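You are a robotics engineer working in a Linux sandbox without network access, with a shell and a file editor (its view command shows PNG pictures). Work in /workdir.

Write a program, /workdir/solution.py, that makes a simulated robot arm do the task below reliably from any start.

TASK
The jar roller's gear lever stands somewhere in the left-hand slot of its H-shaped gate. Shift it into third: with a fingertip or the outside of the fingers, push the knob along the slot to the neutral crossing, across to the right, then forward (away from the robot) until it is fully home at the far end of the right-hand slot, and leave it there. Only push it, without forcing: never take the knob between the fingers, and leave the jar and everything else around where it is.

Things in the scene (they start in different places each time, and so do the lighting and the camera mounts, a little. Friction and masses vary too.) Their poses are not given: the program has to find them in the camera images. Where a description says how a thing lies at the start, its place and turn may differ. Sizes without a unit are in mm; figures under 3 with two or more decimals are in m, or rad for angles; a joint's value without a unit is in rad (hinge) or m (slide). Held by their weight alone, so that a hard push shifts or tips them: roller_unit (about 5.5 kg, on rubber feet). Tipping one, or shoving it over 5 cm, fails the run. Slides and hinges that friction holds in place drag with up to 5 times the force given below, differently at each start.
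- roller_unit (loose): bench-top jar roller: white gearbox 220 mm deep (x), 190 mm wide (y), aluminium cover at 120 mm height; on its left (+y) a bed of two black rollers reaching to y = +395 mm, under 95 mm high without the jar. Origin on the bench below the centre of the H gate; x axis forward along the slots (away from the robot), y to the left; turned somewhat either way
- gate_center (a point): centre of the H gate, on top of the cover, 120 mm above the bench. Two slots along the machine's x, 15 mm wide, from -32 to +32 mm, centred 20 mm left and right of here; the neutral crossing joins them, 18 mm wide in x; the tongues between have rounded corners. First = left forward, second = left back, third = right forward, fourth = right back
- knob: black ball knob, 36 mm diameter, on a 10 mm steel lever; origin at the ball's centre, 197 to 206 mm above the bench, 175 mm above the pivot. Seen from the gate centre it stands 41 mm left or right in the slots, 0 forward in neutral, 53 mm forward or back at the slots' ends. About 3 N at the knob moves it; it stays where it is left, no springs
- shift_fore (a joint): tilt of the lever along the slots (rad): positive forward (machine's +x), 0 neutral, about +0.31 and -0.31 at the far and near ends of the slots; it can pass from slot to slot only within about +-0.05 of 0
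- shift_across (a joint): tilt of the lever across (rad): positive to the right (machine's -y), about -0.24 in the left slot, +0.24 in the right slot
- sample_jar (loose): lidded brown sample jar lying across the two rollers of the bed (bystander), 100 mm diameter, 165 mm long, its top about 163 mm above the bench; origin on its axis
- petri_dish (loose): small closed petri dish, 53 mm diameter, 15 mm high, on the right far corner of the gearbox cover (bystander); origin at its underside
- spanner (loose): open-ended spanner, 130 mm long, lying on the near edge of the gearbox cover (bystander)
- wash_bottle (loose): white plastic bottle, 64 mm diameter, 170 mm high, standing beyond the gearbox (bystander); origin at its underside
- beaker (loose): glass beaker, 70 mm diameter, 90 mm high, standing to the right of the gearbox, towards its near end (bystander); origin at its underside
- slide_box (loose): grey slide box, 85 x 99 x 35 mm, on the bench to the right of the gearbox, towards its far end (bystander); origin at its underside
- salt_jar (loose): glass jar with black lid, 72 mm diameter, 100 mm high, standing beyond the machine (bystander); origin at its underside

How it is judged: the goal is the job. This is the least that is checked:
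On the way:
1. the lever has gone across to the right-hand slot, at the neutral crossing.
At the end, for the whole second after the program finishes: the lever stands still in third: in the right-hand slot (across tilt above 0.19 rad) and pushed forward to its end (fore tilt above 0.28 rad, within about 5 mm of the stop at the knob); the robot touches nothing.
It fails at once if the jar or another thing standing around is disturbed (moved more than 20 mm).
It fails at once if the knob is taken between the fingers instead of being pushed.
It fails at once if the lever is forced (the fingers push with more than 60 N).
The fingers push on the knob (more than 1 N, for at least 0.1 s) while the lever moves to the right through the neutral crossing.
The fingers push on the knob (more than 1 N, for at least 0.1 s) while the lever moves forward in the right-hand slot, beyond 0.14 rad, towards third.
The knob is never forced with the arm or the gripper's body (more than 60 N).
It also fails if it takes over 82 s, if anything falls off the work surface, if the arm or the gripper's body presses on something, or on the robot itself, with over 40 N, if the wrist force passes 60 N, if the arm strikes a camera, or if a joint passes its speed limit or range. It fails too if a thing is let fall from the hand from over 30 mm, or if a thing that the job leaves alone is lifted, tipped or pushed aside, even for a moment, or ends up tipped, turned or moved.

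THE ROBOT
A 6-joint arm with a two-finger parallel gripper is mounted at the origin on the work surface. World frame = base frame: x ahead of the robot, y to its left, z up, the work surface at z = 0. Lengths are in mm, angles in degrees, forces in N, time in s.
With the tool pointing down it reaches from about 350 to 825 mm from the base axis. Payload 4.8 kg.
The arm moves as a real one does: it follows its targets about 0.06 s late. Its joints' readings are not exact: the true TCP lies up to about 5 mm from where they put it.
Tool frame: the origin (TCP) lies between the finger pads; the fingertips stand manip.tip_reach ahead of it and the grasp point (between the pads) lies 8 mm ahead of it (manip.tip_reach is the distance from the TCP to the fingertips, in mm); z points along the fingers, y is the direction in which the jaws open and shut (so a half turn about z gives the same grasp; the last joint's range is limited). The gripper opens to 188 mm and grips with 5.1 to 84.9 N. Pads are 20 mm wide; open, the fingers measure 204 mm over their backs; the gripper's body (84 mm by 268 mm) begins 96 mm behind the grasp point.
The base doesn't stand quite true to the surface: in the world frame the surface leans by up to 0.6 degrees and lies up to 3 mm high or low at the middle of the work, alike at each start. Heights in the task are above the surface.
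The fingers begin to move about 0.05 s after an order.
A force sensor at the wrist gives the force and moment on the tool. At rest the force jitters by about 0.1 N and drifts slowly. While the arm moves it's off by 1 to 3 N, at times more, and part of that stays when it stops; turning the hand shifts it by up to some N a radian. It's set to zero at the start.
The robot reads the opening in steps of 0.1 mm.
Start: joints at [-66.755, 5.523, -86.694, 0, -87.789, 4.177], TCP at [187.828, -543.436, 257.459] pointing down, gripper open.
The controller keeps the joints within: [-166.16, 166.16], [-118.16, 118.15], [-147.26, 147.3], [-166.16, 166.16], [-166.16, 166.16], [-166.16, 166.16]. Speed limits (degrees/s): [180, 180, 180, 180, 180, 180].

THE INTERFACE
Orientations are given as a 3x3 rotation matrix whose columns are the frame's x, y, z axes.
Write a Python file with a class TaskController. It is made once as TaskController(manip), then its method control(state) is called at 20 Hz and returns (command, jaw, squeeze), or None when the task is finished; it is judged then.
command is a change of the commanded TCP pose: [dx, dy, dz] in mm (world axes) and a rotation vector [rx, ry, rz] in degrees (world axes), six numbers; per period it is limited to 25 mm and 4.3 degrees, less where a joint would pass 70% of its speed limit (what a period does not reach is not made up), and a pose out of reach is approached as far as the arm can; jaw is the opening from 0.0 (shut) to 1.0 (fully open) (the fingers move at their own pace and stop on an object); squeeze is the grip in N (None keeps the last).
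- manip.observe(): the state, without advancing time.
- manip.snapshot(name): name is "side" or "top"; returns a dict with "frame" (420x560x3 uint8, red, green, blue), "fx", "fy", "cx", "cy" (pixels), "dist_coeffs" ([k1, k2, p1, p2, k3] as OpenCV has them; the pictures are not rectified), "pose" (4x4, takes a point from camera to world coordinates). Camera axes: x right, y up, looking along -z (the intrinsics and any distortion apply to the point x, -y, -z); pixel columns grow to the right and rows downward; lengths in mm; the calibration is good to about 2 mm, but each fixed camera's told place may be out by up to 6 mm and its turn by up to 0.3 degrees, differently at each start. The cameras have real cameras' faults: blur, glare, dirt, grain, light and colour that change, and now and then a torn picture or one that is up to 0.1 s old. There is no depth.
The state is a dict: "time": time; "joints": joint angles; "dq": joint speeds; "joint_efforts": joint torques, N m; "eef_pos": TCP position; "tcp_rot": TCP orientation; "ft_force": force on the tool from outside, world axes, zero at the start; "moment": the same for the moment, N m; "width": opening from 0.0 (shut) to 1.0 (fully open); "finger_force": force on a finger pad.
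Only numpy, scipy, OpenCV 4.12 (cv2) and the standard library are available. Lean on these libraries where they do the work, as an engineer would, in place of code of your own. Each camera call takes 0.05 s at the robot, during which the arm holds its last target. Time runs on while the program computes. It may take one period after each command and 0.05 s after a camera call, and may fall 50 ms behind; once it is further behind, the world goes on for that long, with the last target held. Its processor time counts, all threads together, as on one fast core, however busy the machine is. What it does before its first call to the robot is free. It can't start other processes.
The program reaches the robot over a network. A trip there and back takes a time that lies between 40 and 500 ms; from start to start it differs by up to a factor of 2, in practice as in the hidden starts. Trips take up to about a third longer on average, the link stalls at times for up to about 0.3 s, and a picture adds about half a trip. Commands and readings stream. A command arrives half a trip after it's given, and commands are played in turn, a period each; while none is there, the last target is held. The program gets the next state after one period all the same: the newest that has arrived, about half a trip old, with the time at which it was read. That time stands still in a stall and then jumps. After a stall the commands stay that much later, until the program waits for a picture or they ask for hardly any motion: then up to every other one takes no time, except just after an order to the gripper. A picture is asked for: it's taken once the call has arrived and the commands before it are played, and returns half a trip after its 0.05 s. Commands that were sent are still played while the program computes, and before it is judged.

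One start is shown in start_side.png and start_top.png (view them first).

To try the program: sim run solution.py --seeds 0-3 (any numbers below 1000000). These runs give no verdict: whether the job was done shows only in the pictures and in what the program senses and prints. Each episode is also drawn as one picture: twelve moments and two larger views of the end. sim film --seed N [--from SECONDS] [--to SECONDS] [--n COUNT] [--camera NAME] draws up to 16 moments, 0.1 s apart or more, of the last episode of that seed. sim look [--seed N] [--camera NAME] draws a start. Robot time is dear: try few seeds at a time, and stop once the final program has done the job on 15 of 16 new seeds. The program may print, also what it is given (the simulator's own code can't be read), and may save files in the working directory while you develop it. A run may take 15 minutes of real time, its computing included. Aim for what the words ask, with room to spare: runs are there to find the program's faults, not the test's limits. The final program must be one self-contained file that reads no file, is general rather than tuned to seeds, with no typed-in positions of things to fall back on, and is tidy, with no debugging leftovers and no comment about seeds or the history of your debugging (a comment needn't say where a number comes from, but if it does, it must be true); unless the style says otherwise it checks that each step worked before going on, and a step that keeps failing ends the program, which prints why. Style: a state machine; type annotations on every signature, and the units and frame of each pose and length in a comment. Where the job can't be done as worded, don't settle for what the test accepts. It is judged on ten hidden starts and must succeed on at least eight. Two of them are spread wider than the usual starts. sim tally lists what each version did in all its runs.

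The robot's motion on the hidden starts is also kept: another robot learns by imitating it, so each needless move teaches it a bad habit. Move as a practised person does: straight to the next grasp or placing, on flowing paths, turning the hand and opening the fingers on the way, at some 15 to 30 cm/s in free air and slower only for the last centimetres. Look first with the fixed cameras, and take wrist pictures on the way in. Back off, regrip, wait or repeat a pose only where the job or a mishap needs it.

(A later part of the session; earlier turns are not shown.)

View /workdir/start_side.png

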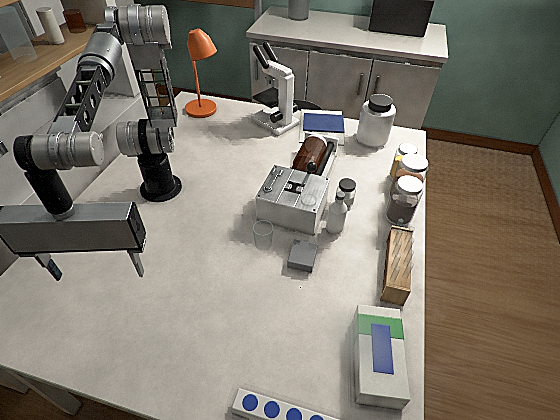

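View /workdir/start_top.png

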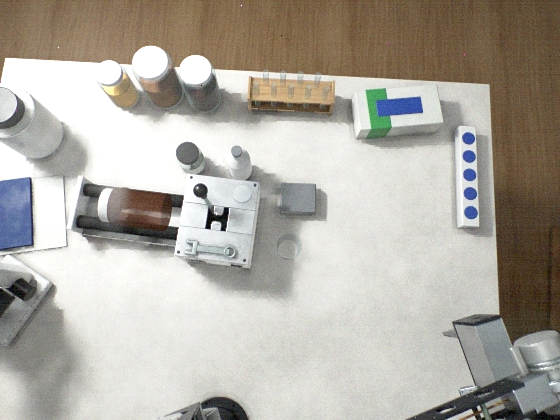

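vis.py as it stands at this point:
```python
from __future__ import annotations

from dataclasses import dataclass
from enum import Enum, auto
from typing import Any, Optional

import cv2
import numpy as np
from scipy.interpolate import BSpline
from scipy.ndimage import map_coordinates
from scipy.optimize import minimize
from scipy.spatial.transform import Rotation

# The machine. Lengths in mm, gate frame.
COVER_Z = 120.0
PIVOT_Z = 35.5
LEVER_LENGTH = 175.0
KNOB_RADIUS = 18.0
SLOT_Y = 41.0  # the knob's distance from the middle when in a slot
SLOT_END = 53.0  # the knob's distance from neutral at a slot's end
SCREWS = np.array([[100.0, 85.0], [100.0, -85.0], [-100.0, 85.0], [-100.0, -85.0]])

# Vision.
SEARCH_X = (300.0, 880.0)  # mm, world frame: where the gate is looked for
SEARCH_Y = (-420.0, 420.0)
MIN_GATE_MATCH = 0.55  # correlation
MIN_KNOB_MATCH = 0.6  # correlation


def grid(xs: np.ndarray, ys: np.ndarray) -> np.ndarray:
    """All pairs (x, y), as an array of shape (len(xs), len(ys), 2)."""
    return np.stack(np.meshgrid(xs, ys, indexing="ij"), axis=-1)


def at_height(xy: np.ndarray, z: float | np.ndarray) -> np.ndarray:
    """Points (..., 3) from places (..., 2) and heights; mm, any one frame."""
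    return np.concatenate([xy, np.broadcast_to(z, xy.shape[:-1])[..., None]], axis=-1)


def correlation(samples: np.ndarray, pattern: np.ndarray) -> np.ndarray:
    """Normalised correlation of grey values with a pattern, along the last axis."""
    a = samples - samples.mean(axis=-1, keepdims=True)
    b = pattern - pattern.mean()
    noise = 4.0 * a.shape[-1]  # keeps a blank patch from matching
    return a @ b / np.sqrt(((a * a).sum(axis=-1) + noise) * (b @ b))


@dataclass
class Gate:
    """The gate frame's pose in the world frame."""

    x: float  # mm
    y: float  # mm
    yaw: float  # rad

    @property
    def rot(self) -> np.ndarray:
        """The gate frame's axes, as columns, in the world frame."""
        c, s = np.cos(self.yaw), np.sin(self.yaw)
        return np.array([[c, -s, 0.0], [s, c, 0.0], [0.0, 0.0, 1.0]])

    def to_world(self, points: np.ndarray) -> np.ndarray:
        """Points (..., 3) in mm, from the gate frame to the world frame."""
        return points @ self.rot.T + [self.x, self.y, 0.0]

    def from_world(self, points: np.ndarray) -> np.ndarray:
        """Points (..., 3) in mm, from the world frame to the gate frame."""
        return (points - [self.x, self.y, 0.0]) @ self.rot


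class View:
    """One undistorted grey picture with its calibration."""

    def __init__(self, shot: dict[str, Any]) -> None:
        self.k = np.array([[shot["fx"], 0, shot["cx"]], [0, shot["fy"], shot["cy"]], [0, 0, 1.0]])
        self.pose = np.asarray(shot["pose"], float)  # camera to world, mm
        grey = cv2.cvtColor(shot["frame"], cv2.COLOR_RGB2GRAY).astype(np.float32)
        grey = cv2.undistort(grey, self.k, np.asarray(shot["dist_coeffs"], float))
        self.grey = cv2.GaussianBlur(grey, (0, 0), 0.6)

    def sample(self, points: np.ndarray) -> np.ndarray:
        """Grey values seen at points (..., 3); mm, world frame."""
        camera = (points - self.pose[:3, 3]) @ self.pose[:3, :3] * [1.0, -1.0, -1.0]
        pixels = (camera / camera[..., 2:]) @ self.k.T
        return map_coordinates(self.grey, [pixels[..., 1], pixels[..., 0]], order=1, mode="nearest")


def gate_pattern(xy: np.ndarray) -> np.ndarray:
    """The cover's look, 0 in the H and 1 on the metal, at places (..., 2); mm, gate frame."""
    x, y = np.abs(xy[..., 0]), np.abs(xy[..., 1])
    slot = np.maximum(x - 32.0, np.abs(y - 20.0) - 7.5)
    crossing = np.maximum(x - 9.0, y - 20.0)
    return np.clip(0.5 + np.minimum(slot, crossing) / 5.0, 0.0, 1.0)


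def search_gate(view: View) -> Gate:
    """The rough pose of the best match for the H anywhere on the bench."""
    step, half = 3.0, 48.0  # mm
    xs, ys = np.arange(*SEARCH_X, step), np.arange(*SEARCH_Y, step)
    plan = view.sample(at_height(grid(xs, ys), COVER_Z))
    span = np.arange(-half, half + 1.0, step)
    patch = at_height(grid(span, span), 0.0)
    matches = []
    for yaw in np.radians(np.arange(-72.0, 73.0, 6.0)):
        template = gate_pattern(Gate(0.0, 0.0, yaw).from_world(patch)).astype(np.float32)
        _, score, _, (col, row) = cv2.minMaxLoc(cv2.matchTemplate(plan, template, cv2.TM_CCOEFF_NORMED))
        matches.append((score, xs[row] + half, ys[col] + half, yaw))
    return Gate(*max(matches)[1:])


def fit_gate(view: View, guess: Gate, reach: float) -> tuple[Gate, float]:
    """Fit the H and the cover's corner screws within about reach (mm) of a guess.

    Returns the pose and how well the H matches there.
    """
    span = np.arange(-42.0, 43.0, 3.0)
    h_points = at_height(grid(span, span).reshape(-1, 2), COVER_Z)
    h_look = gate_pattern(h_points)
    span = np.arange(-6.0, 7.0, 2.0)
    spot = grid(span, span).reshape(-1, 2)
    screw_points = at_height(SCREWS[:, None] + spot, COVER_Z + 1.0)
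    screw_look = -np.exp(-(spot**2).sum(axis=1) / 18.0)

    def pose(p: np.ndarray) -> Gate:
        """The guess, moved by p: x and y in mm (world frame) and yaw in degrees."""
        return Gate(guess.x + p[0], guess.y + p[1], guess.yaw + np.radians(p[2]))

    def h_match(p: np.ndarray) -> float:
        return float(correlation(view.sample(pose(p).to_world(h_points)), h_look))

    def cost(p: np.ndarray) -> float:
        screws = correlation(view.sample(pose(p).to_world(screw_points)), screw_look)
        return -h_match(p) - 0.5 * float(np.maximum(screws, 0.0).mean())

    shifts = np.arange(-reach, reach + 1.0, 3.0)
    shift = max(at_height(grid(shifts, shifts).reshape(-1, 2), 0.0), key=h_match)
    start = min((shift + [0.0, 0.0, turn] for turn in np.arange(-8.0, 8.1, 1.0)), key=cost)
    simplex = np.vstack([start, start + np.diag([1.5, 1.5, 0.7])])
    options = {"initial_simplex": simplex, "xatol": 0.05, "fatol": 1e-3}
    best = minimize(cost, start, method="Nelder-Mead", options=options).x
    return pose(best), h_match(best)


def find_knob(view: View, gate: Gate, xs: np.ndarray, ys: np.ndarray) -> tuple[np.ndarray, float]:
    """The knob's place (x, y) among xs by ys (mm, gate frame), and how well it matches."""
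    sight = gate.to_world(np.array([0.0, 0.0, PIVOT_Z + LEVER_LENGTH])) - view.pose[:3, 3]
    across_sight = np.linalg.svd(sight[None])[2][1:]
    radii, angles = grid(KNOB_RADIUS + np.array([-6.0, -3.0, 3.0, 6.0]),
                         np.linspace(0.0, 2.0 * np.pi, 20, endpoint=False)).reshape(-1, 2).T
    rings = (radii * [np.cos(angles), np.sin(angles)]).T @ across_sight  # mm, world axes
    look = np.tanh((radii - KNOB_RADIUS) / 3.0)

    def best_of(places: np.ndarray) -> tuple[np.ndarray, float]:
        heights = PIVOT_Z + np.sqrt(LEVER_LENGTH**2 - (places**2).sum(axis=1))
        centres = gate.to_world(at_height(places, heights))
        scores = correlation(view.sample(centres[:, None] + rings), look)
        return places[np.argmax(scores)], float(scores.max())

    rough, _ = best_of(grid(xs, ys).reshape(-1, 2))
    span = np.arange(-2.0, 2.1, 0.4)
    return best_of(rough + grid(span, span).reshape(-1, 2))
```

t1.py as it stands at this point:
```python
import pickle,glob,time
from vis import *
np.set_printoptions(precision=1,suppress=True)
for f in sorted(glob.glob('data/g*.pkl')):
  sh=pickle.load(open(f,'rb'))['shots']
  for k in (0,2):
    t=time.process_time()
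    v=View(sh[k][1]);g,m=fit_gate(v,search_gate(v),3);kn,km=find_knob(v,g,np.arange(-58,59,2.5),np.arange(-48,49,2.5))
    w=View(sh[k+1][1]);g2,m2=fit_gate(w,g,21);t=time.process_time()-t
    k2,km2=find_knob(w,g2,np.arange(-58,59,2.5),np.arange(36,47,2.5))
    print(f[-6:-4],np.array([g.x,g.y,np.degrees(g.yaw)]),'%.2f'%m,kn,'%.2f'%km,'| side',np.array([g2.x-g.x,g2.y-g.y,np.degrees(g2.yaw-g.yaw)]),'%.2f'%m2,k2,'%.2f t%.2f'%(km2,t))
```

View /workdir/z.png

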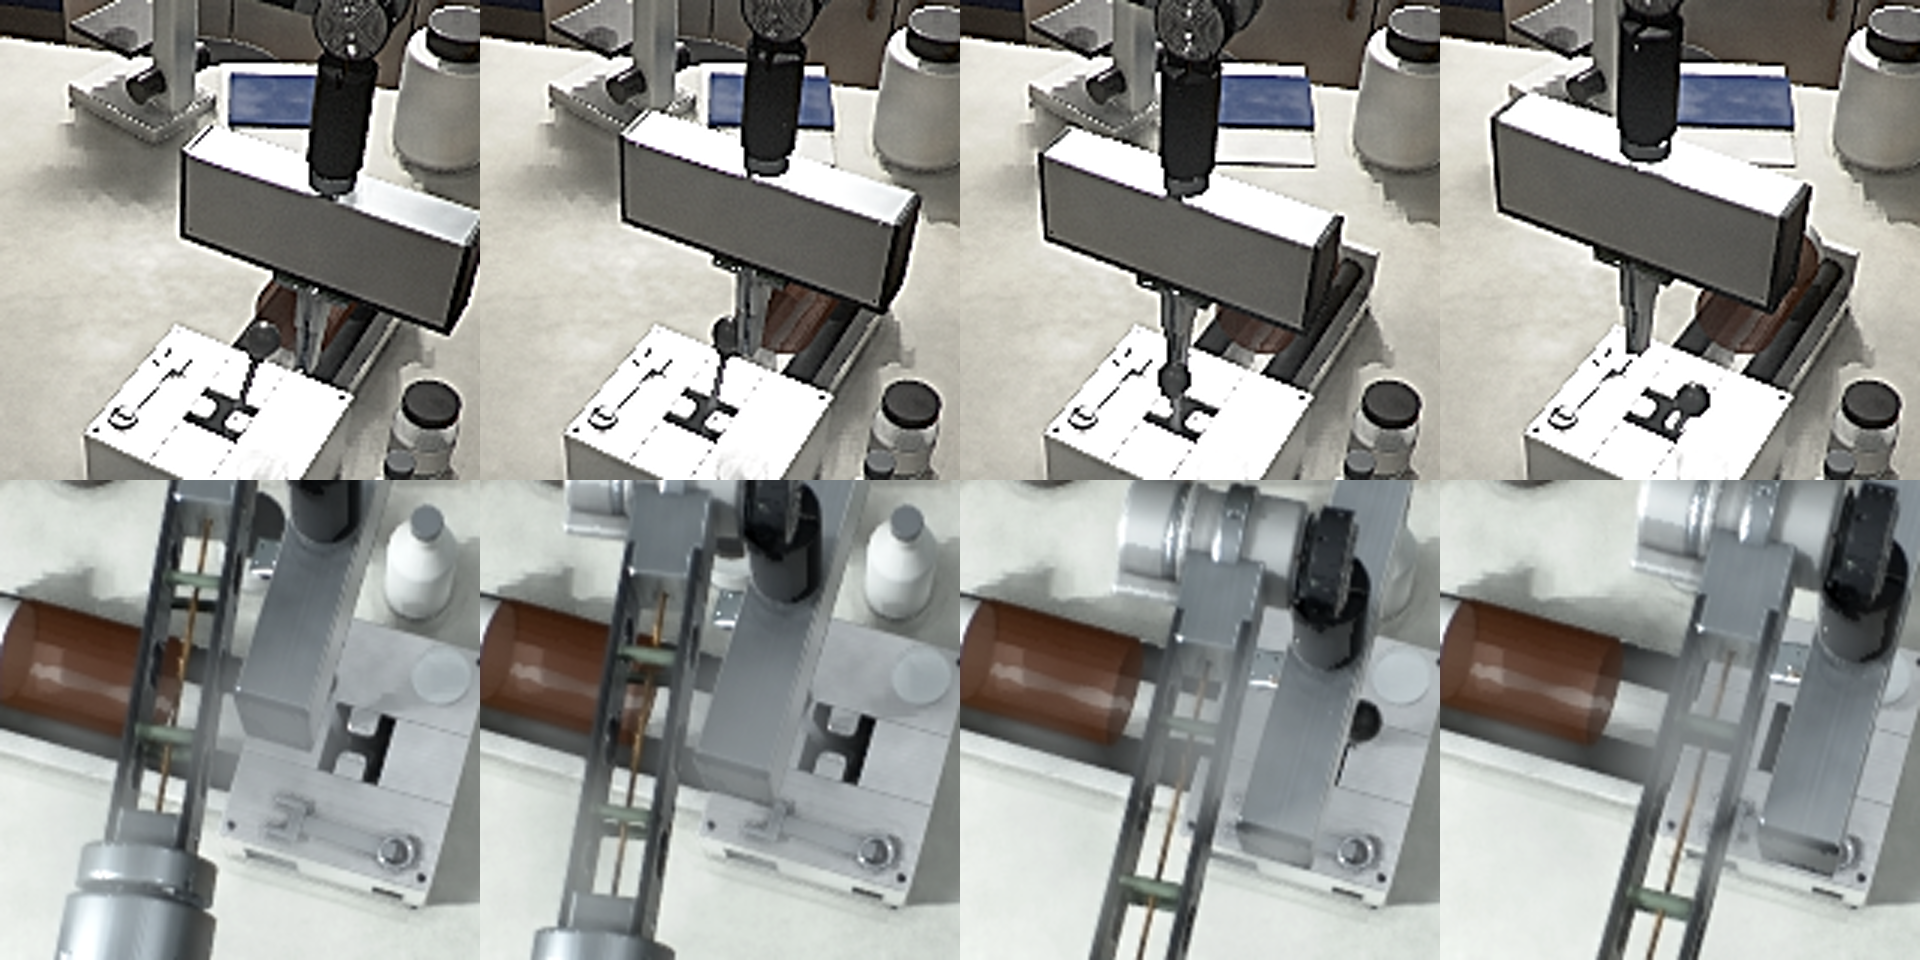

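```bash
cd /workdir; cat > z.py <<'E'
import pickle,numpy as np,cv2
from vis import *
log,shots,g,k=pickle.load(open('exp.pkl','rb'));g=Gate(*g)
for s in shots:
    for c in (0,):
        w=View(s[c]);g2,m=fit_gate(w,g,12);print(g2,m,find_knob(w,g2,np.arange(-58,59,2.5),np.arange(-48,49,2.5)))
d=pickle.load(open('data/g05.pkl','rb'))
a=d['shots'][1][1]['frame'][170:330,0:160,::-1];b=d['shots'][0][1]['frame'][260:420,400:560,::-1];c=shots[3][0]['frame'][130:230,250:350,::-1]
cv2.imwrite('z.png',cv2.hconcat([cv2.resize(i,(640,640),interpolation=cv2.INTER_CUBIC) for i in (a,b,c)]))
E
python3 z.py; sim film --seed 0 --from 1 --to 5 --n 6 --camera side
```

View /workdir/z.png

View /workdir/pics/film_9_0.png

```text
Gate(x=np.float64(588.365134231005), y=np.float64(-147.94821225906082), yaw=np.float64(-0.27606926976572493)) 0.9450008079577995 (array([21.6, 30.3]), 0.6199489716235347)
Gate(x=np.float64(588.4006491495949), y=np.float64(-147.87669228501565), yaw=np.float64(-0.2756407496375313)) 0.9485000615829867 (array([ 9.5, 31.6]), 0.6722090046569851)
Gate(x=np.float64(588.325283585171), y=np.float64(-148.06496514700183), yaw=np.float64(-0.27647456046170543)) 0.7920016745138723 (array([  6.6, -34.7]), 0.8058254404234988)
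Gate(x=np.float64(588.2665048775334), y=np.float64(-148.07276626536233), yaw=np.float64(-0.2753836068170313)) 0.7630074758780299 (array([ 50.3, -34.7]), 0.8675245405610731)
picture: /workdir/pics/part_0_0.png
```

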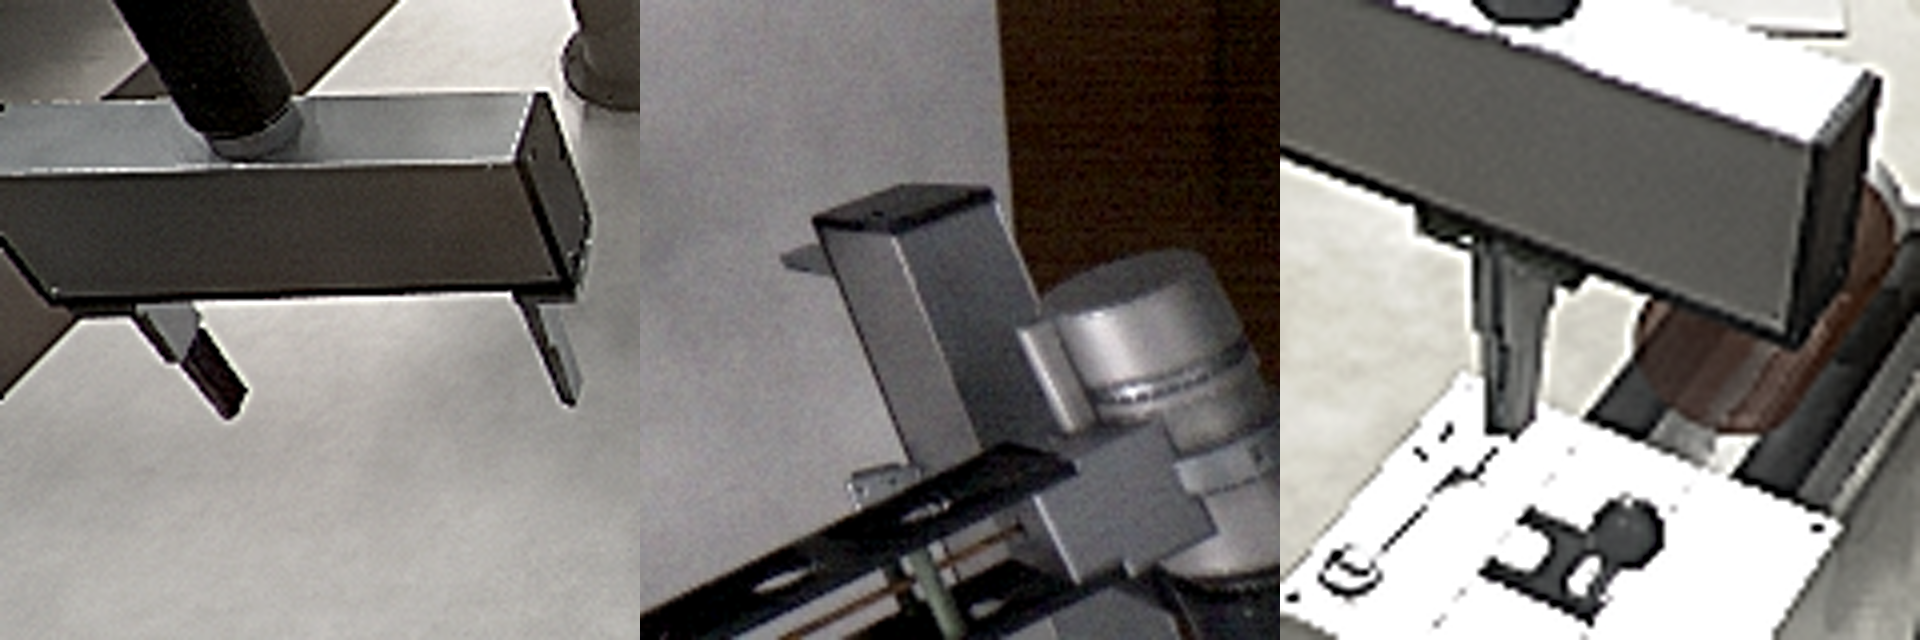

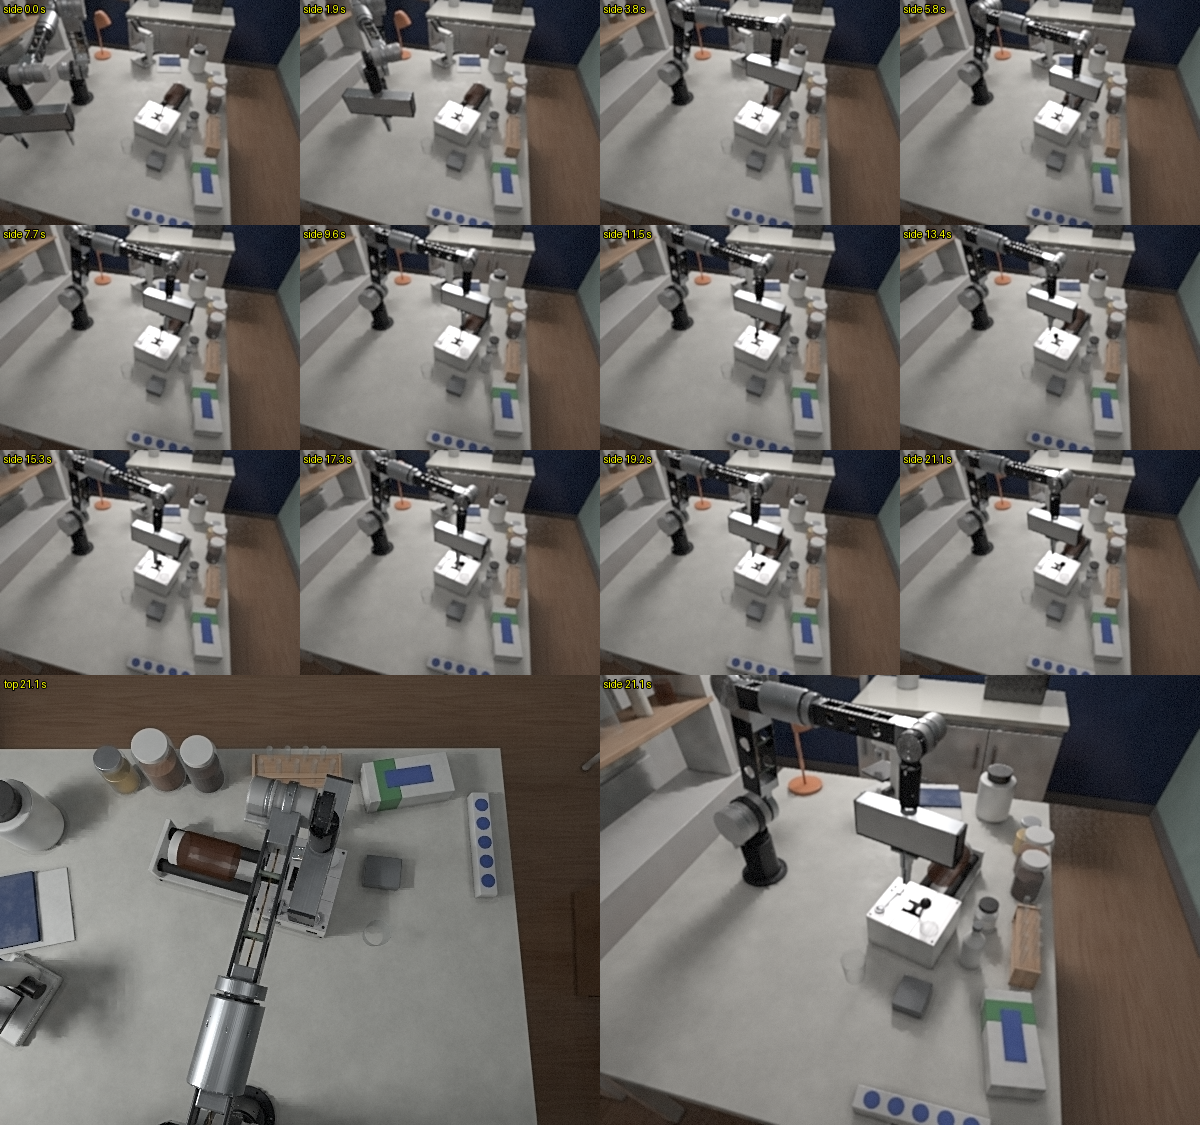

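```bash
cd /workdir; cat > build.py <<'E'
v=open('vis.py').read()
head='''"""Shift the jar roller's gear lever into third by pushing its knob with the shut fingers.

The fixed cameras give the gate's pose and the knob's place in it. Each push (along the left
slot to neutral, across, forward) is measured from where the fingers first touch the knob,
which takes out the errors of the cameras' mounts and of the arm's readings.

Frames. World: the robot's base. Gate: origin on the bench below the centre of the H, x forward
along the slots, y to the left, z up. Lengths are in mm, forces in N and times in s.
"""

'''
v=v.replace('''    b = pattern - pattern.mean()
''','''    b = pattern - pattern.mean(axis=-1, keepdims=True)
''').replace('''return a @ b / np.sqrt(((a * a).sum(axis=-1) + noise) * (b @ b))''','''return (a * b).sum(axis=-1) / np.sqrt(((a * a).sum(axis=-1) + noise) * (b * b).sum(axis=-1))''')
v=v[:v.index('def find_knob')]
v=v.replace('''MIN_KNOB_MATCH = 0.6  # correlation
''','''MIN_KNOB_MATCH = 0.65  # correlation
SIDE_WEIGHT = (0.5, 0.35)  # the side camera's share in the gate's world x and y
MAX_PICTURES = 6  # from the top camera, in one look

# The arm and the hand.
PERIOD = 0.05  # s
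ARM_GIVE = 0.5  # mm/N, of the TCP from its commanded place
FINGER_GIVE = np.array([0.62, 0.15])  # mm/N, of the fingers from the TCP, along gate x and y
FINGER_HALF = np.array([8.0, 10.0])  # mm, half size of the shut fingers along gate x and y
HAND_IN_GATE = np.array([[0.0, -1.0, 0.0], [-1.0, 0.0, 0.0], [0.0, 0.0, -1.0]])  # jaws along x
TIP_DEPTH = 19.0  # mm, of the fingertips below the knob's centre as a push begins
SQUEEZE = 20.0  # N

# Motion.
FREE_SPEED = 280.0  # mm/s
TOUCH_SPEED = 45.0  # mm/s
PUSH_SPEED = 75.0  # mm/s
FREE_ACCEL = 550.0  # mm/s^2
PUSH_ACCEL = 250.0  # mm/s^2
TOUCH_GAP = 12.0  # mm, from fingers to knob as a push begins
PASS_GAP = 22.0  # mm, from fingers to knob while they go round it
HOP = 65.0  # mm, above pushing height, to pass over the knob

# Checks.
NEUTRAL_BAND = 4.5  # mm, either side of neutral: the knob is lined up with the crossing
RIGHT_SLOT_Y = -33.0  # mm, gate frame: beyond this the knob is in the right slot
HOME_X = 50.0  # mm, gate frame: beyond this the knob is at the slot's end
TOUCH_FORCE = 0.4  # N
STOP_FORCE = 2.0  # N, over the lever's drag: it is against its stop
MAX_PUSH_FORCE = 27.0  # N
MAX_WRIST_FORCE = 35.0  # N
PUSH_TIMEOUT = 8.0  # s
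MAX_ATTEMPTS = 3
''')
open('solution.py','w').write(head+v+open('rest.py').read())
E
cat > rest.py <<'E'
def knob_height(xy: np.ndarray) -> np.ndarray:
    """Height of the knob's centre at places (..., 2); mm, gate frame."""
    return PIVOT_Z + np.sqrt(LEVER_LENGTH**2 - (xy**2).sum(axis=-1))


def find_knob(view: View, gate: Gate) -> tuple[np.ndarray, float]:
    """The knob's place (x, y in mm, gate frame) and how well a dark ball matches there."""
    eye = gate.from_world(view.pose[:3, 3])  # mm, gate frame
    sight = eye - [0.0, 0.0, PIVOT_Z + LEVER_LENGTH]
    across_sight = np.linalg.svd(sight[None])[2][1:]
    radii, angles = grid(KNOB_RADIUS + np.array([-6.0, -3.0, 3.0, 6.0]),
                         np.linspace(0.0, 2.0 * np.pi, 20, endpoint=False)).reshape(-1, 2).T
    rings = (radii * [np.cos(angles), np.sin(angles)]).T @ across_sight  # mm, gate axes
    off_ball = 0.5 + 0.5 * np.tanh((radii - KNOB_RADIUS) / 3.0)

    def best_of(places: np.ndarray) -> tuple[np.ndarray, float]:
        """The best of places (n, 2) in mm, gate frame, and its match."""
        points = at_height(places, knob_height(places))[:, None] + rings
        on_cover = eye + (points - eye) * (COVER_Z - eye[2]) / (points[..., 2:] - eye[2])
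        scores = correlation(view.sample(gate.to_world(points)), off_ball * gate_pattern(on_cover))
        return places[np.argmax(scores)], float(scores.max())

    rough, _ = best_of(grid(np.arange(-57.0, 58.0, 3.0), np.arange(-48.0, 49.0, 3.0)).reshape(-1, 2))
    span = np.arange(-2.4, 2.5, 0.4)
    return best_of(rough + grid(span, span).reshape(-1, 2))


def survey(manip: Any) -> Optional[tuple[Gate, np.ndarray]]:
    """The gate and the knob's place (mm, gate frame), once two top pictures agree on them."""
    earlier: list[np.ndarray] = []
    for _ in range(MAX_PICTURES):
        top = View(manip.snapshot("top"))
        gate, gate_match = fit_gate(top, search_gate(top), 3.0)
        knob, knob_match = find_knob(top, gate)
        if gate_match < MIN_GATE_MATCH or knob_match < MIN_KNOB_MATCH:
            continue
        reading = np.array([gate.x, gate.y, np.degrees(gate.yaw), *knob])
        if any(np.abs(reading - other).max() < 2.0 for other in earlier):
            side, side_match = fit_gate(View(manip.snapshot("side")), gate, 21.0)
            if side_match > MIN_GATE_MATCH and abs(side.yaw - gate.yaw) < np.radians(3.0):
                gate.x += SIDE_WEIGHT[0] * (side.x - gate.x)
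                gate.y += SIDE_WEIGHT[1] * (side.y - gate.y)
            return gate, knob
        earlier.append(reading)
    return None


def is_home(knob: np.ndarray) -> bool:
    """Whether a knob at this place (mm, gate frame) is in third."""
    return bool(knob[0] > HOME_X and knob[1] < RIGHT_SLOT_Y)


def flowing_path(corners: list[np.ndarray], end_speed: float) -> np.ndarray:
    """One point per period, from rest, along a polygon with its corners rounded.

    Corners and points are in mm, world frame; end_speed is in mm/s.
    """
    spans = len(corners) - 2
    spline = BSpline(np.clip(np.arange(-2, spans + 3), 0, spans), np.array(corners), 2)
    u = np.linspace(0.0, spans, 60 * spans)
    points, tangent = spline(u), spline(u, 1)
    bend = np.linalg.norm(np.cross(tangent, spline(u, 2)), axis=1)
    radius = np.linalg.norm(tangent, axis=1) ** 3 / (bend + 1e-9)
    arc = np.r_[0.0, np.cumsum(np.linalg.norm(np.diff(points, axis=0), axis=1))]
    cap = np.clip(FREE_ACCEL * radius, TOUCH_SPEED**2, FREE_SPEED**2)  # squared speeds
    cap[0], cap[-1] = 0.0, end_speed**2
    speed = np.sqrt((cap + 2.0 * FREE_ACCEL * np.abs(arc[:, None] - arc)).min(axis=1))
    times = np.r_[0.0, np.cumsum(2.0 * np.diff(arc) / (speed[1:] + speed[:-1]))]
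    ticks = np.linspace(0.0, times[-1], int(np.ceil(times[-1] / PERIOD)) + 1)
    return spline(np.interp(ticks[1:], times, u))


class Leg(Enum):
    """The three pushes of the shift."""

    TO_NEUTRAL = auto()
    ACROSS = auto()
    FORWARD = auto()


class Push:
    """One straight push of the knob, and what the fingers feel of it.

    Places are in mm, gate frame. A 'station' is the TCP's distance along the push, in mm, from
    where the fingers are expected to meet the knob.
    """

    def __init__(self, leg: Leg, knob: np.ndarray, tip_reach: float) -> None:
        self.leg = leg
        self.knob = knob.copy()
        self.axis, goal, self.overtravel = {
            Leg.TO_NEUTRAL: (0, 0.0, 0.0),
            Leg.ACROSS: (1, -SLOT_Y, 2.0),
            Leg.FORWARD: (0, SLOT_END, 6.0),
        }[leg]
        self.travel = abs(goal - knob[self.axis])
        self.direction = np.eye(3)[self.axis] * (np.sign(goal - knob[0]) if leg is Leg.TO_NEUTRAL else np.sign(goal))
        self.origin = np.r_[knob, tip_reach - TIP_DEPTH] - self.direction * (KNOB_RADIUS + FINGER_HALF[self.axis])
        if leg is Leg.ACROSS:
            self.origin[0] -= 5.0  # the knob bears on one finger, not on the seam between the two
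        self.station = -TOUCH_GAP  # commanded
        self.speed = TOUCH_SPEED  # mm/s, commanded
        self.measured = -TOUCH_GAP - PASS_GAP  # the newest station read
        self.contact = self.measured  # the station of first touch; until then, the least it can be
        self.touched = False
        self.moved = 0.0  # mm, of the knob
        self.drag = 0.0  # N, to keep the knob moving
        self.peak = 0.0  # N, the most felt near the goal

    def place(self, station: float, moved: float = 0.0) -> np.ndarray:
        """The TCP's place at a station, with the knob moved so far (mm).

        The fingers rise and fall with the knob's arc and its roll, so as not to rub on it.
        """
        height = knob_height(self.knob + moved * self.direction[:2]) + 0.08 * moved
        return self.origin + station * self.direction + [0.0, 0.0, height]

    def knob_after(self, moved: float) -> np.ndarray:
        """The knob's place once it has moved so far (mm), at most to the goal."""
        return self.knob + min(moved, self.travel + 2.0) * self.direction[:2]

    def feel(self, tcp: np.ndarray, force: float) -> None:
        """Take in a reading of the TCP's place and of the force on the fingers (N)."""
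        self.measured = float((tcp - self.origin) @ self.direction)
        surface = self.measured - force * FINGER_GIVE[self.axis]
        if not self.touched:
            self.touched = force > TOUCH_FORCE
            self.contact = max(surface, self.contact) if self.touched else surface
        if self.touched and force > TOUCH_FORCE:
            if self.moved < max(self.travel - 8.0, 2.5):
                self.drag = force
            else:
                self.peak = max(self.peak, force)
            self.moved = max(self.moved, surface - self.contact)

    def advance(self) -> np.ndarray:
        """The next commanded place of the TCP."""
        # Until the knob is seen to run freely, a short lead limits the force of a jam.
        lead = 30.0 if self.moved > 15.0 else 19.0
        room = max(self.remaining(), 0.0)
        self.speed = max(0.0, min(
            PUSH_SPEED if self.touched else TOUCH_SPEED,
            self.speed + PUSH_ACCEL * PERIOD,
            np.sqrt(2.0 * PUSH_ACCEL * room),
            room / PERIOD,
            (self.measured + lead - self.station) / (2.0 * PERIOD) if self.station > 0.0 else np.inf,
        ))
        self.station += self.speed * PERIOD
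        moved = self.station - (self.contact + self.give() if self.touched else 0.0)
        return self.place(self.station, float(np.clip(moved, 0.0, self.travel)))

    def give(self) -> float:
        """How far (mm) the arm and the fingers yield to the lever's drag."""
        return self.drag * (ARM_GIVE + FINGER_GIVE[self.axis])

    def remaining(self) -> float:
        """How far (mm) the command still has to go."""
        return self.contact + self.travel + self.overtravel + self.give() - self.station

    def commanded_fully(self) -> bool:
        """Whether the knob has begun to move and the whole push has been ordered."""
        return self.moved > min(2.5, self.travel / 2.0) and self.remaining() < 0.1


class State(Enum):
    START = auto()  # take up the commanded pose
    LOOK = auto()  # find the gate and the knob
    REACH = auto()  # go to the knob, shutting the fingers and turning the hand
    PUSH = auto()
    GO_ROUND = auto()  # round the knob to the side for the next push
    WITHDRAW = auto()
    CONFIRM = auto()  # look whether the lever is in third
    STAND_CLEAR = auto()  # after a mishap: out of the top camera's way
    FINISHED = auto()


class TaskController:
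    """The state machine. Each state's method sets the target pose and may change the state."""

    def __init__(self, manip: Any) -> None:
        self.manip = manip
        self.state = State.START
        self.attempts = 0
        self.jaw = 1.0
        self.position = np.zeros(3)  # commanded TCP; mm, world frame
        self.rotation = Rotation.identity()  # commanded TCP; world frame
        self.turn = np.zeros(3)  # rotation vector still to be commanded; degrees, world axes
        self.path: list[np.ndarray] = []  # TCP places still to be commanded; mm, world frame
        self.gate = Gate(0.0, 0.0, 0.0)
        self.push: Push
        self.push_began = 0.0  # s
        self.handlers = {
            State.LOOK: self.look,
            State.REACH: self.reach,
            State.PUSH: self.push_knob,
            State.GO_ROUND: self.go_round,
            State.WITHDRAW: self.withdraw,
            State.CONFIRM: self.confirm,
            State.STAND_CLEAR: self.stand_clear,
        }

    def control(self, state: dict[str, Any]) -> Optional[tuple[np.ndarray, float, float]]:
        """One period's command: mm and degrees, world axes."""
        if self.state is State.START:
            self.state = State.LOOK
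            return np.zeros(6), self.jaw, SQUEEZE
        in_motion = self.state in (State.REACH, State.PUSH, State.GO_ROUND)
        if in_motion and np.linalg.norm(state["ft_force"]) > MAX_WRIST_FORCE:
            self.mishap("the hand met something hard")
        else:
            self.handlers[self.state](state)
        if self.state is State.FINISHED:
            return None
        return self.next_command(), self.jaw, SQUEEZE

    def next_command(self) -> np.ndarray:
        """The step to the path's next point (mm) with its share of the turn (degrees), world axes."""
        if not self.path:
            return np.zeros(6)
        steps = np.diff([self.position, *self.path], axis=0)
        lengths = np.linalg.norm(steps, axis=1)
        turn = self.turn * min(1.0, lengths[0] / max(lengths.sum() - HOP, 1.0))
        turn *= min(1.0, 3.0 / max(np.linalg.norm(turn), 1e-9))
        self.turn = self.turn - turn
        self.position = self.path.pop(0)
        self.rotation = Rotation.from_rotvec(turn, degrees=True) * self.rotation
        return np.r_[steps[0], turn]

    # States.

    def look(self, state: dict[str, Any]) -> None:
        found = survey(self.manip)
        if found is None:
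            return self.finish("Failed: the top camera does not show the gate and the knob clearly.")
        self.gate, knob = found
        if is_home(knob):
            return self.finish("The lever is in third.")
        if self.attempts == MAX_ATTEMPTS:
            return self.finish(f"Failed: the lever is not in third after {MAX_ATTEMPTS} attempts.")
        if self.attempts == 0:
            at_rest = self.manip.observe()
            self.position = np.array(at_rest["eef_pos"], float)
            self.rotation = Rotation.from_matrix(at_rest["tcp_rot"])
        self.attempts += 1
        if knob[1] < RIGHT_SLOT_Y:
            leg = Leg.FORWARD
        elif knob[1] > 0.0 and abs(knob[0]) > NEUTRAL_BAND:
            leg = Leg.TO_NEUTRAL
        else:
            leg = Leg.ACROSS
        self.push = Push(leg, knob, self.manip.tip_reach)
        beside = self.push.place(-PASS_GAP)
        above = beside + [0.0, 0.0, HOP]
        back = (self.gate.from_world(self.position) - above) * [1.0, 1.0, 0.0]
        run_in = above + 110.0 * back / np.linalg.norm(back)
        self.follow([run_in, above, beside, self.push.place(-TOUCH_GAP)], TOUCH_SPEED, State.REACH)
        hand = Rotation.from_matrix(self.gate.rot @ HAND_IN_GATE)
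        self.turn = (hand * self.rotation.inv()).as_rotvec(degrees=True)
        self.jaw = 0.0

    def reach(self, state: dict[str, Any]) -> None:
        if self.path:
            return
        if state["width"] > 0.02:
            return self.mishap("the fingers did not shut")
        self.begin_push(self.push, state)

    def push_knob(self, state: dict[str, Any]) -> None:
        push = self.push
        if self.feel(state) > MAX_PUSH_FORCE:
            self.mishap("the lever is jammed")
        elif push.contact > TOUCH_GAP + 6.0:
            self.mishap("the fingers missed the knob")
        elif push.contact < -TOUCH_GAP - 6.0 and push.touched:
            self.mishap("the fingers touched something too soon")
        elif state["time"] - self.push_began > PUSH_TIMEOUT:
            self.mishap("the knob does not move")
        elif push.commanded_fully():
            self.leave_knob()
        else:
            self.path = [self.gate.to_world(push.advance())]

    def go_round(self, state: dict[str, Any]) -> None:
        push = self.push
        self.feel(state)  # the readings lag, so the end of the push is felt only now
        if self.path:
            return
        if abs(push.moved - push.travel) > NEUTRAL_BAND + 3.0:
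            return self.mishap(f"the knob moved {push.moved:.0f} mm instead of {push.travel:.0f} mm")
        self.begin_push(self.next_push(), state)

    def withdraw(self, state: dict[str, Any]) -> None:
        self.feel(state)
        if not self.path:
            self.state = State.CONFIRM

    def confirm(self, state: dict[str, Any]) -> None:
        side = View(self.manip.snapshot("side"))
        gate, gate_match = fit_gate(side, self.gate, 21.0)
        knob, knob_match = find_knob(side, gate)
        seen = gate_match > MIN_GATE_MATCH and knob_match > MIN_KNOB_MATCH
        push = self.push
        felt = push.peak - push.drag > STOP_FORCE and push.moved > push.travel - 6.0
        if is_home(knob) if seen else felt:
            self.finish("The lever is in third.")
        else:
            self.mishap("the knob does not seem to be home")

    def stand_clear(self, state: dict[str, Any]) -> None:
        if not self.path:
            self.state = State.LOOK

    # Steps that the states share.

    def feel(self, state: dict[str, Any]) -> float:
        """Pass the reading on to the push; returns the force on the fingers (N)."""
        force = 2.0 * abs(state["finger_force"])  # a load on one finger reads at half its size
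        self.push.feel(self.gate.from_world(state["eef_pos"]) - self.felt_shift, force)
        return force

    def follow(self, corners: list[np.ndarray], end_speed: float, state: State) -> None:
        """Enter a state, with a path by the corners (mm, gate frame) that ends at end_speed (mm/s)."""
        self.path = list(flowing_path([self.position, *self.gate.to_world(np.array(corners))], end_speed))
        self.state = state

    def begin_push(self, push: Push, state: dict[str, Any]) -> None:
        """Go on into a push without stopping."""
        self.push, self.push_began, self.state = push, state["time"], State.PUSH
        self.push_knob(state)

    def leave_knob(self) -> None:
        """Ease off the knob, then go round it to the next push, or lift away after the last."""
        push = self.push
        off = push.place(push.contact + push.travel - 3.0, push.travel)
        clear = push.place(push.contact + push.travel - TOUCH_GAP, push.travel)
        if push.leg is Leg.FORWARD:
            self.follow([off, clear, clear - 10.0 * push.direction + [0.0, 0.0, 50.0]], 0.0, State.WITHDRAW)
            return
        self.coming = Push(Leg(push.leg.value + 1), push.knob_after(push.travel + push.overtravel), self.manip.tip_reach)
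        self.coming.origin += push.contact * push.direction
        beside = self.coming.place(-PASS_GAP)
        corner = beside + ((clear - beside) @ push.direction) * push.direction
        self.follow([off, clear, corner, beside, self.coming.place(-TOUCH_GAP)], TOUCH_SPEED, State.GO_ROUND)

    def mishap(self, why: str) -> None:
        """Back off the knob, rise, and swing to the right for another look."""
        print(f"Attempt {self.attempts}: {why}.")
        off = self.gate.from_world(self.position) - 30.0 * self.push.direction
        up = np.r_[off[:2], PIVOT_Z + LEVER_LENGTH + HOP + 20.0]
        aside = Rotation.from_euler("z", -40.0, degrees=True).apply([self.gate.x, self.gate.y, up[2]])
        on_the_way = 0.8 * up + 0.2 * self.gate.from_world(aside)
        self.turn = np.zeros(3)
        self.follow([off, up, on_the_way, self.gate.from_world(aside)], 0.0, State.STAND_CLEAR)

    def finish(self, message: str) -> None:
        print(message)
        self.state = State.FINISHED
E
python3 - <<'E'
s=open('/workdir/rest.py').read()
s=s.replace(" - self.felt_shift","").replace("self.begin_push(self.next_push(), state)","self.begin_push(self.coming, state)")
s=s.replace("        self.push: Push\n","        self.push: Push  # the one in hand\n        self.coming: Push  # the one that the hand is going round to\n")
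open('/workdir/rest.py','w').write(s)
E
python3 build.py
cat > t1.py <<'E'
import pickle,glob,time
from solution import *
np.set_printoptions(precision=1,suppress=True)
for f in sorted(glob.glob('data/g*.pkl')):
  d=pickle.load(open(f,'rb'));sh=d['shots']
  for k in (0,2):
    t=time.process_time()
    v=View(sh[k][1]);g,m=fit_gate(v,search_gate(v),3);kn,km=find_knob(v,g)
    print(f[-6:-4],np.array([g.x,g.y,np.degrees(g.yaw)]),'%.2f'%m,kn,'%.2f'%km,'t%.2f'%(time.process_time()-t),d['state']['eef_pos'])
log,shots,g,k=pickle.load(open('exp.pkl','rb'));g=Gate(*g)
for s in shots:
    w=View(s[0]);g2,m=fit_gate(w,g,12);print(m,find_knob(w,g2))
E
python3 t1.py
cat > devtail.py <<'E'


import pickle as _pk
_Base=TaskController
class _M:
    def __init__(s,m): s.m=m; s.tip_reach=m.tip_reach; s.shots=[]
    def observe(s): return s.m.observe()
    def snapshot(s,n):
        r=s.m.snapshot(n); s.shots.append((n,r)); return r
class TaskController(_Base):
    def __init__(s,m):
        super().__init__(_M(m)); s.log=[]; s.pushes=[]
    def control(s,st):
        r=super().control(st)
        if hasattr(s,'push') and s.push not in s.pushes: s.pushes.append(s.push)
        s.log.append((st,s.position.copy(),s.state.name,(s.gate.x,s.gate.y,s.gate.yaw)))
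        if r is None:
            np.set_printoptions(precision=1,suppress=True)
            tag='%d_%d'%(s.gate.x,s.gate.y)
            print(tag,'yaw %.0f'%np.degrees(s.gate.yaw))
            for p in s.pushes: print(p.leg.name,p.knob,'contact %.1f travel %.1f moved %.1f drag %.1f peak %.1f'%(p.contact,p.travel,p.moved,p.drag,p.peak))
            v=View(s.manip.shots[-1][1]);g,m=fit_gate(v,s.gate,21);k,km=find_knob(v,g);print(s.manip.shots[-1][0],'%.2f'%m,k,'%.2f'%km,'shots',len(s.manip.shots))
            _pk.dump((s.log,s.manip.shots),open('logs/%s.pkl'%tag,'wb'))
        return r
E
mkdir -p logs; cat solution.py devtail.py > dev.py; sim run dev.py --seeds 0-1
```

```text
00 [567.5 -55.3  -4.9] 0.92 [41.6 39. ] 0.93 t0.12 [ 191.2 -543.5  254.3]
00 [567.5 -55.3  -4.9] 0.92 [41.6 39.4] 0.92 t0.12 [ 191.2 -543.5  254.3]
01 [536.4  40.8  -5.6] 0.90 [25.8 38.6] 0.93 t0.11 [ 191.2 -543.5  254.3]
01 [536.4  40.8  -5.6] 0.90 [25.8 38.6] 0.93 t0.14 [ 191.2 -543.5  254.3]
02 [572.3 -16.9  -8.6] 0.91 [33.4 39. ] 0.93 t0.11 [ 191.2 -543.5  254.3]
02 [572.3 -17.   -8.6] 0.91 [33.4 39.4] 0.92 t0.12 [ 191.2 -543.5  254.3]
03 [ 596.1 -149.1  -16.1] 0.90 [22.2 40.6] 0.92 t0.11 [ 191.2 -543.5  254.3]
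03 [ 596.1 -149.1  -16.1] 0.90 [22.2 40.6] 0.92 t0.12 [ 191.2 -543.5  254.3]
04 [572.9 -71.9 -32.7] 0.95 [ 7.8 39. ] 0.94 t0.10 [ 191.2 -543.5  254.3]
04 [572.9 -71.9 -32.7] 0.95 [ 7.4 39. ] 0.94 t0.11 [ 191.2 -543.5  254.3]
05 [511.1  -1.3  -1. ] 0.93 [37.2 39.8] 0.95 t0.12 [ 191.2 -543.5  254.3]
05 [511.1  -1.3  -1. ] 0.94 [37.2 39.8] 0.95 t0.12 [ 191.2 -543.5  254.3]
06 [546.9 -84.6  -6. ] 0.86 [-7.2 39.8] 0.96 t0.11 [ 191.2 -543.5  254.3]
06 [546.9 -84.6  -6. ] 0.86 [-7.2 39.8] 0.96 t0.12 [ 191.2 -543.5  254.3]
07 [475.5  24.6  -6.4] 0.93 [-31.4  40.4] 0.94 t0.11 [ 191.2 -543.5  254.3]
07 [475.5  24.6  -6.4] 0.93 [-31.4  40.4] 0.94 t0.11 [ 191.2 -543.5  254.3]
0.9450008079577993 (array([ 33. , -44.2]), 0.6396647076955638)
0.9485000615829865 (array([11.2, 34.2]), 0.6990884862473137)
0.792001674513872 (array([  6.8, -34.6]), 0.8466534839349247)
0.7630074758780299 (array([ 49.6, -35.6]), 0.9430795037099318)
seed 0: ran (21.53 s, 0.05 s of it while the program computed)
  peaks (forces smoothed over 0.04 s; joint_speed as a share of its limit): {'wrist_N': 27.76, 'joint_speed': 0.26}
  printed:
    Attempt 1: the knob does not seem to be home.
    The lever is in third.
    592_-148 yaw -16
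    TO_NEUTRAL [22.6 40.6] contact 3.8 travel 22.6 moved 27.3 drag 5.8 peak 5.7
    ACROSS [ 0.  40.6] contact 1.0 travel 81.6 moved 84.8 drag 5.5 peak 5.4
    FORWARD [  0. -43.] contact -8.7 travel 53.0 moved 55.3 drag 5.3 peak 11.4
    FORWARD [ 48.4 -41.2] contact -2.2 travel 4.6 moved 20.0 drag 23.4 peak 23.8
    side 0.72 [ 51.4 -42. ] 0.95 shots 8
seed 1: ran (13.39 s, 0.12 s of it while the program computed)
  peaks (forces smoothed over 0.04 s; joint_speed as a share of its limit): {'wrist_N': 18.26, 'joint_speed': 0.24}
  printed:
    The lever is in third.
    539_36 yaw -6
    TO_NEUTRAL [25.8 38.6] contact -2.1 travel 25.8 moved 30.3 drag 5.7 peak 5.7
    ACROSS [ 0.  38.6] contact 3.3 travel 79.6 moved 81.9 drag 5.6 peak 5.4
    FORWARD [  0. -43.] contact -2.9 travel 53.0 moved 53.0 drag 5.4 peak 16.9
    side 0.67 [ 51.4 -38.2] 0.87 shots 4
seed 0 drawn, picture: /workdir/pics/film_11_0.png
seed 1 drawn, picture: /workdir/pics/film_11_1.png
2 run
```

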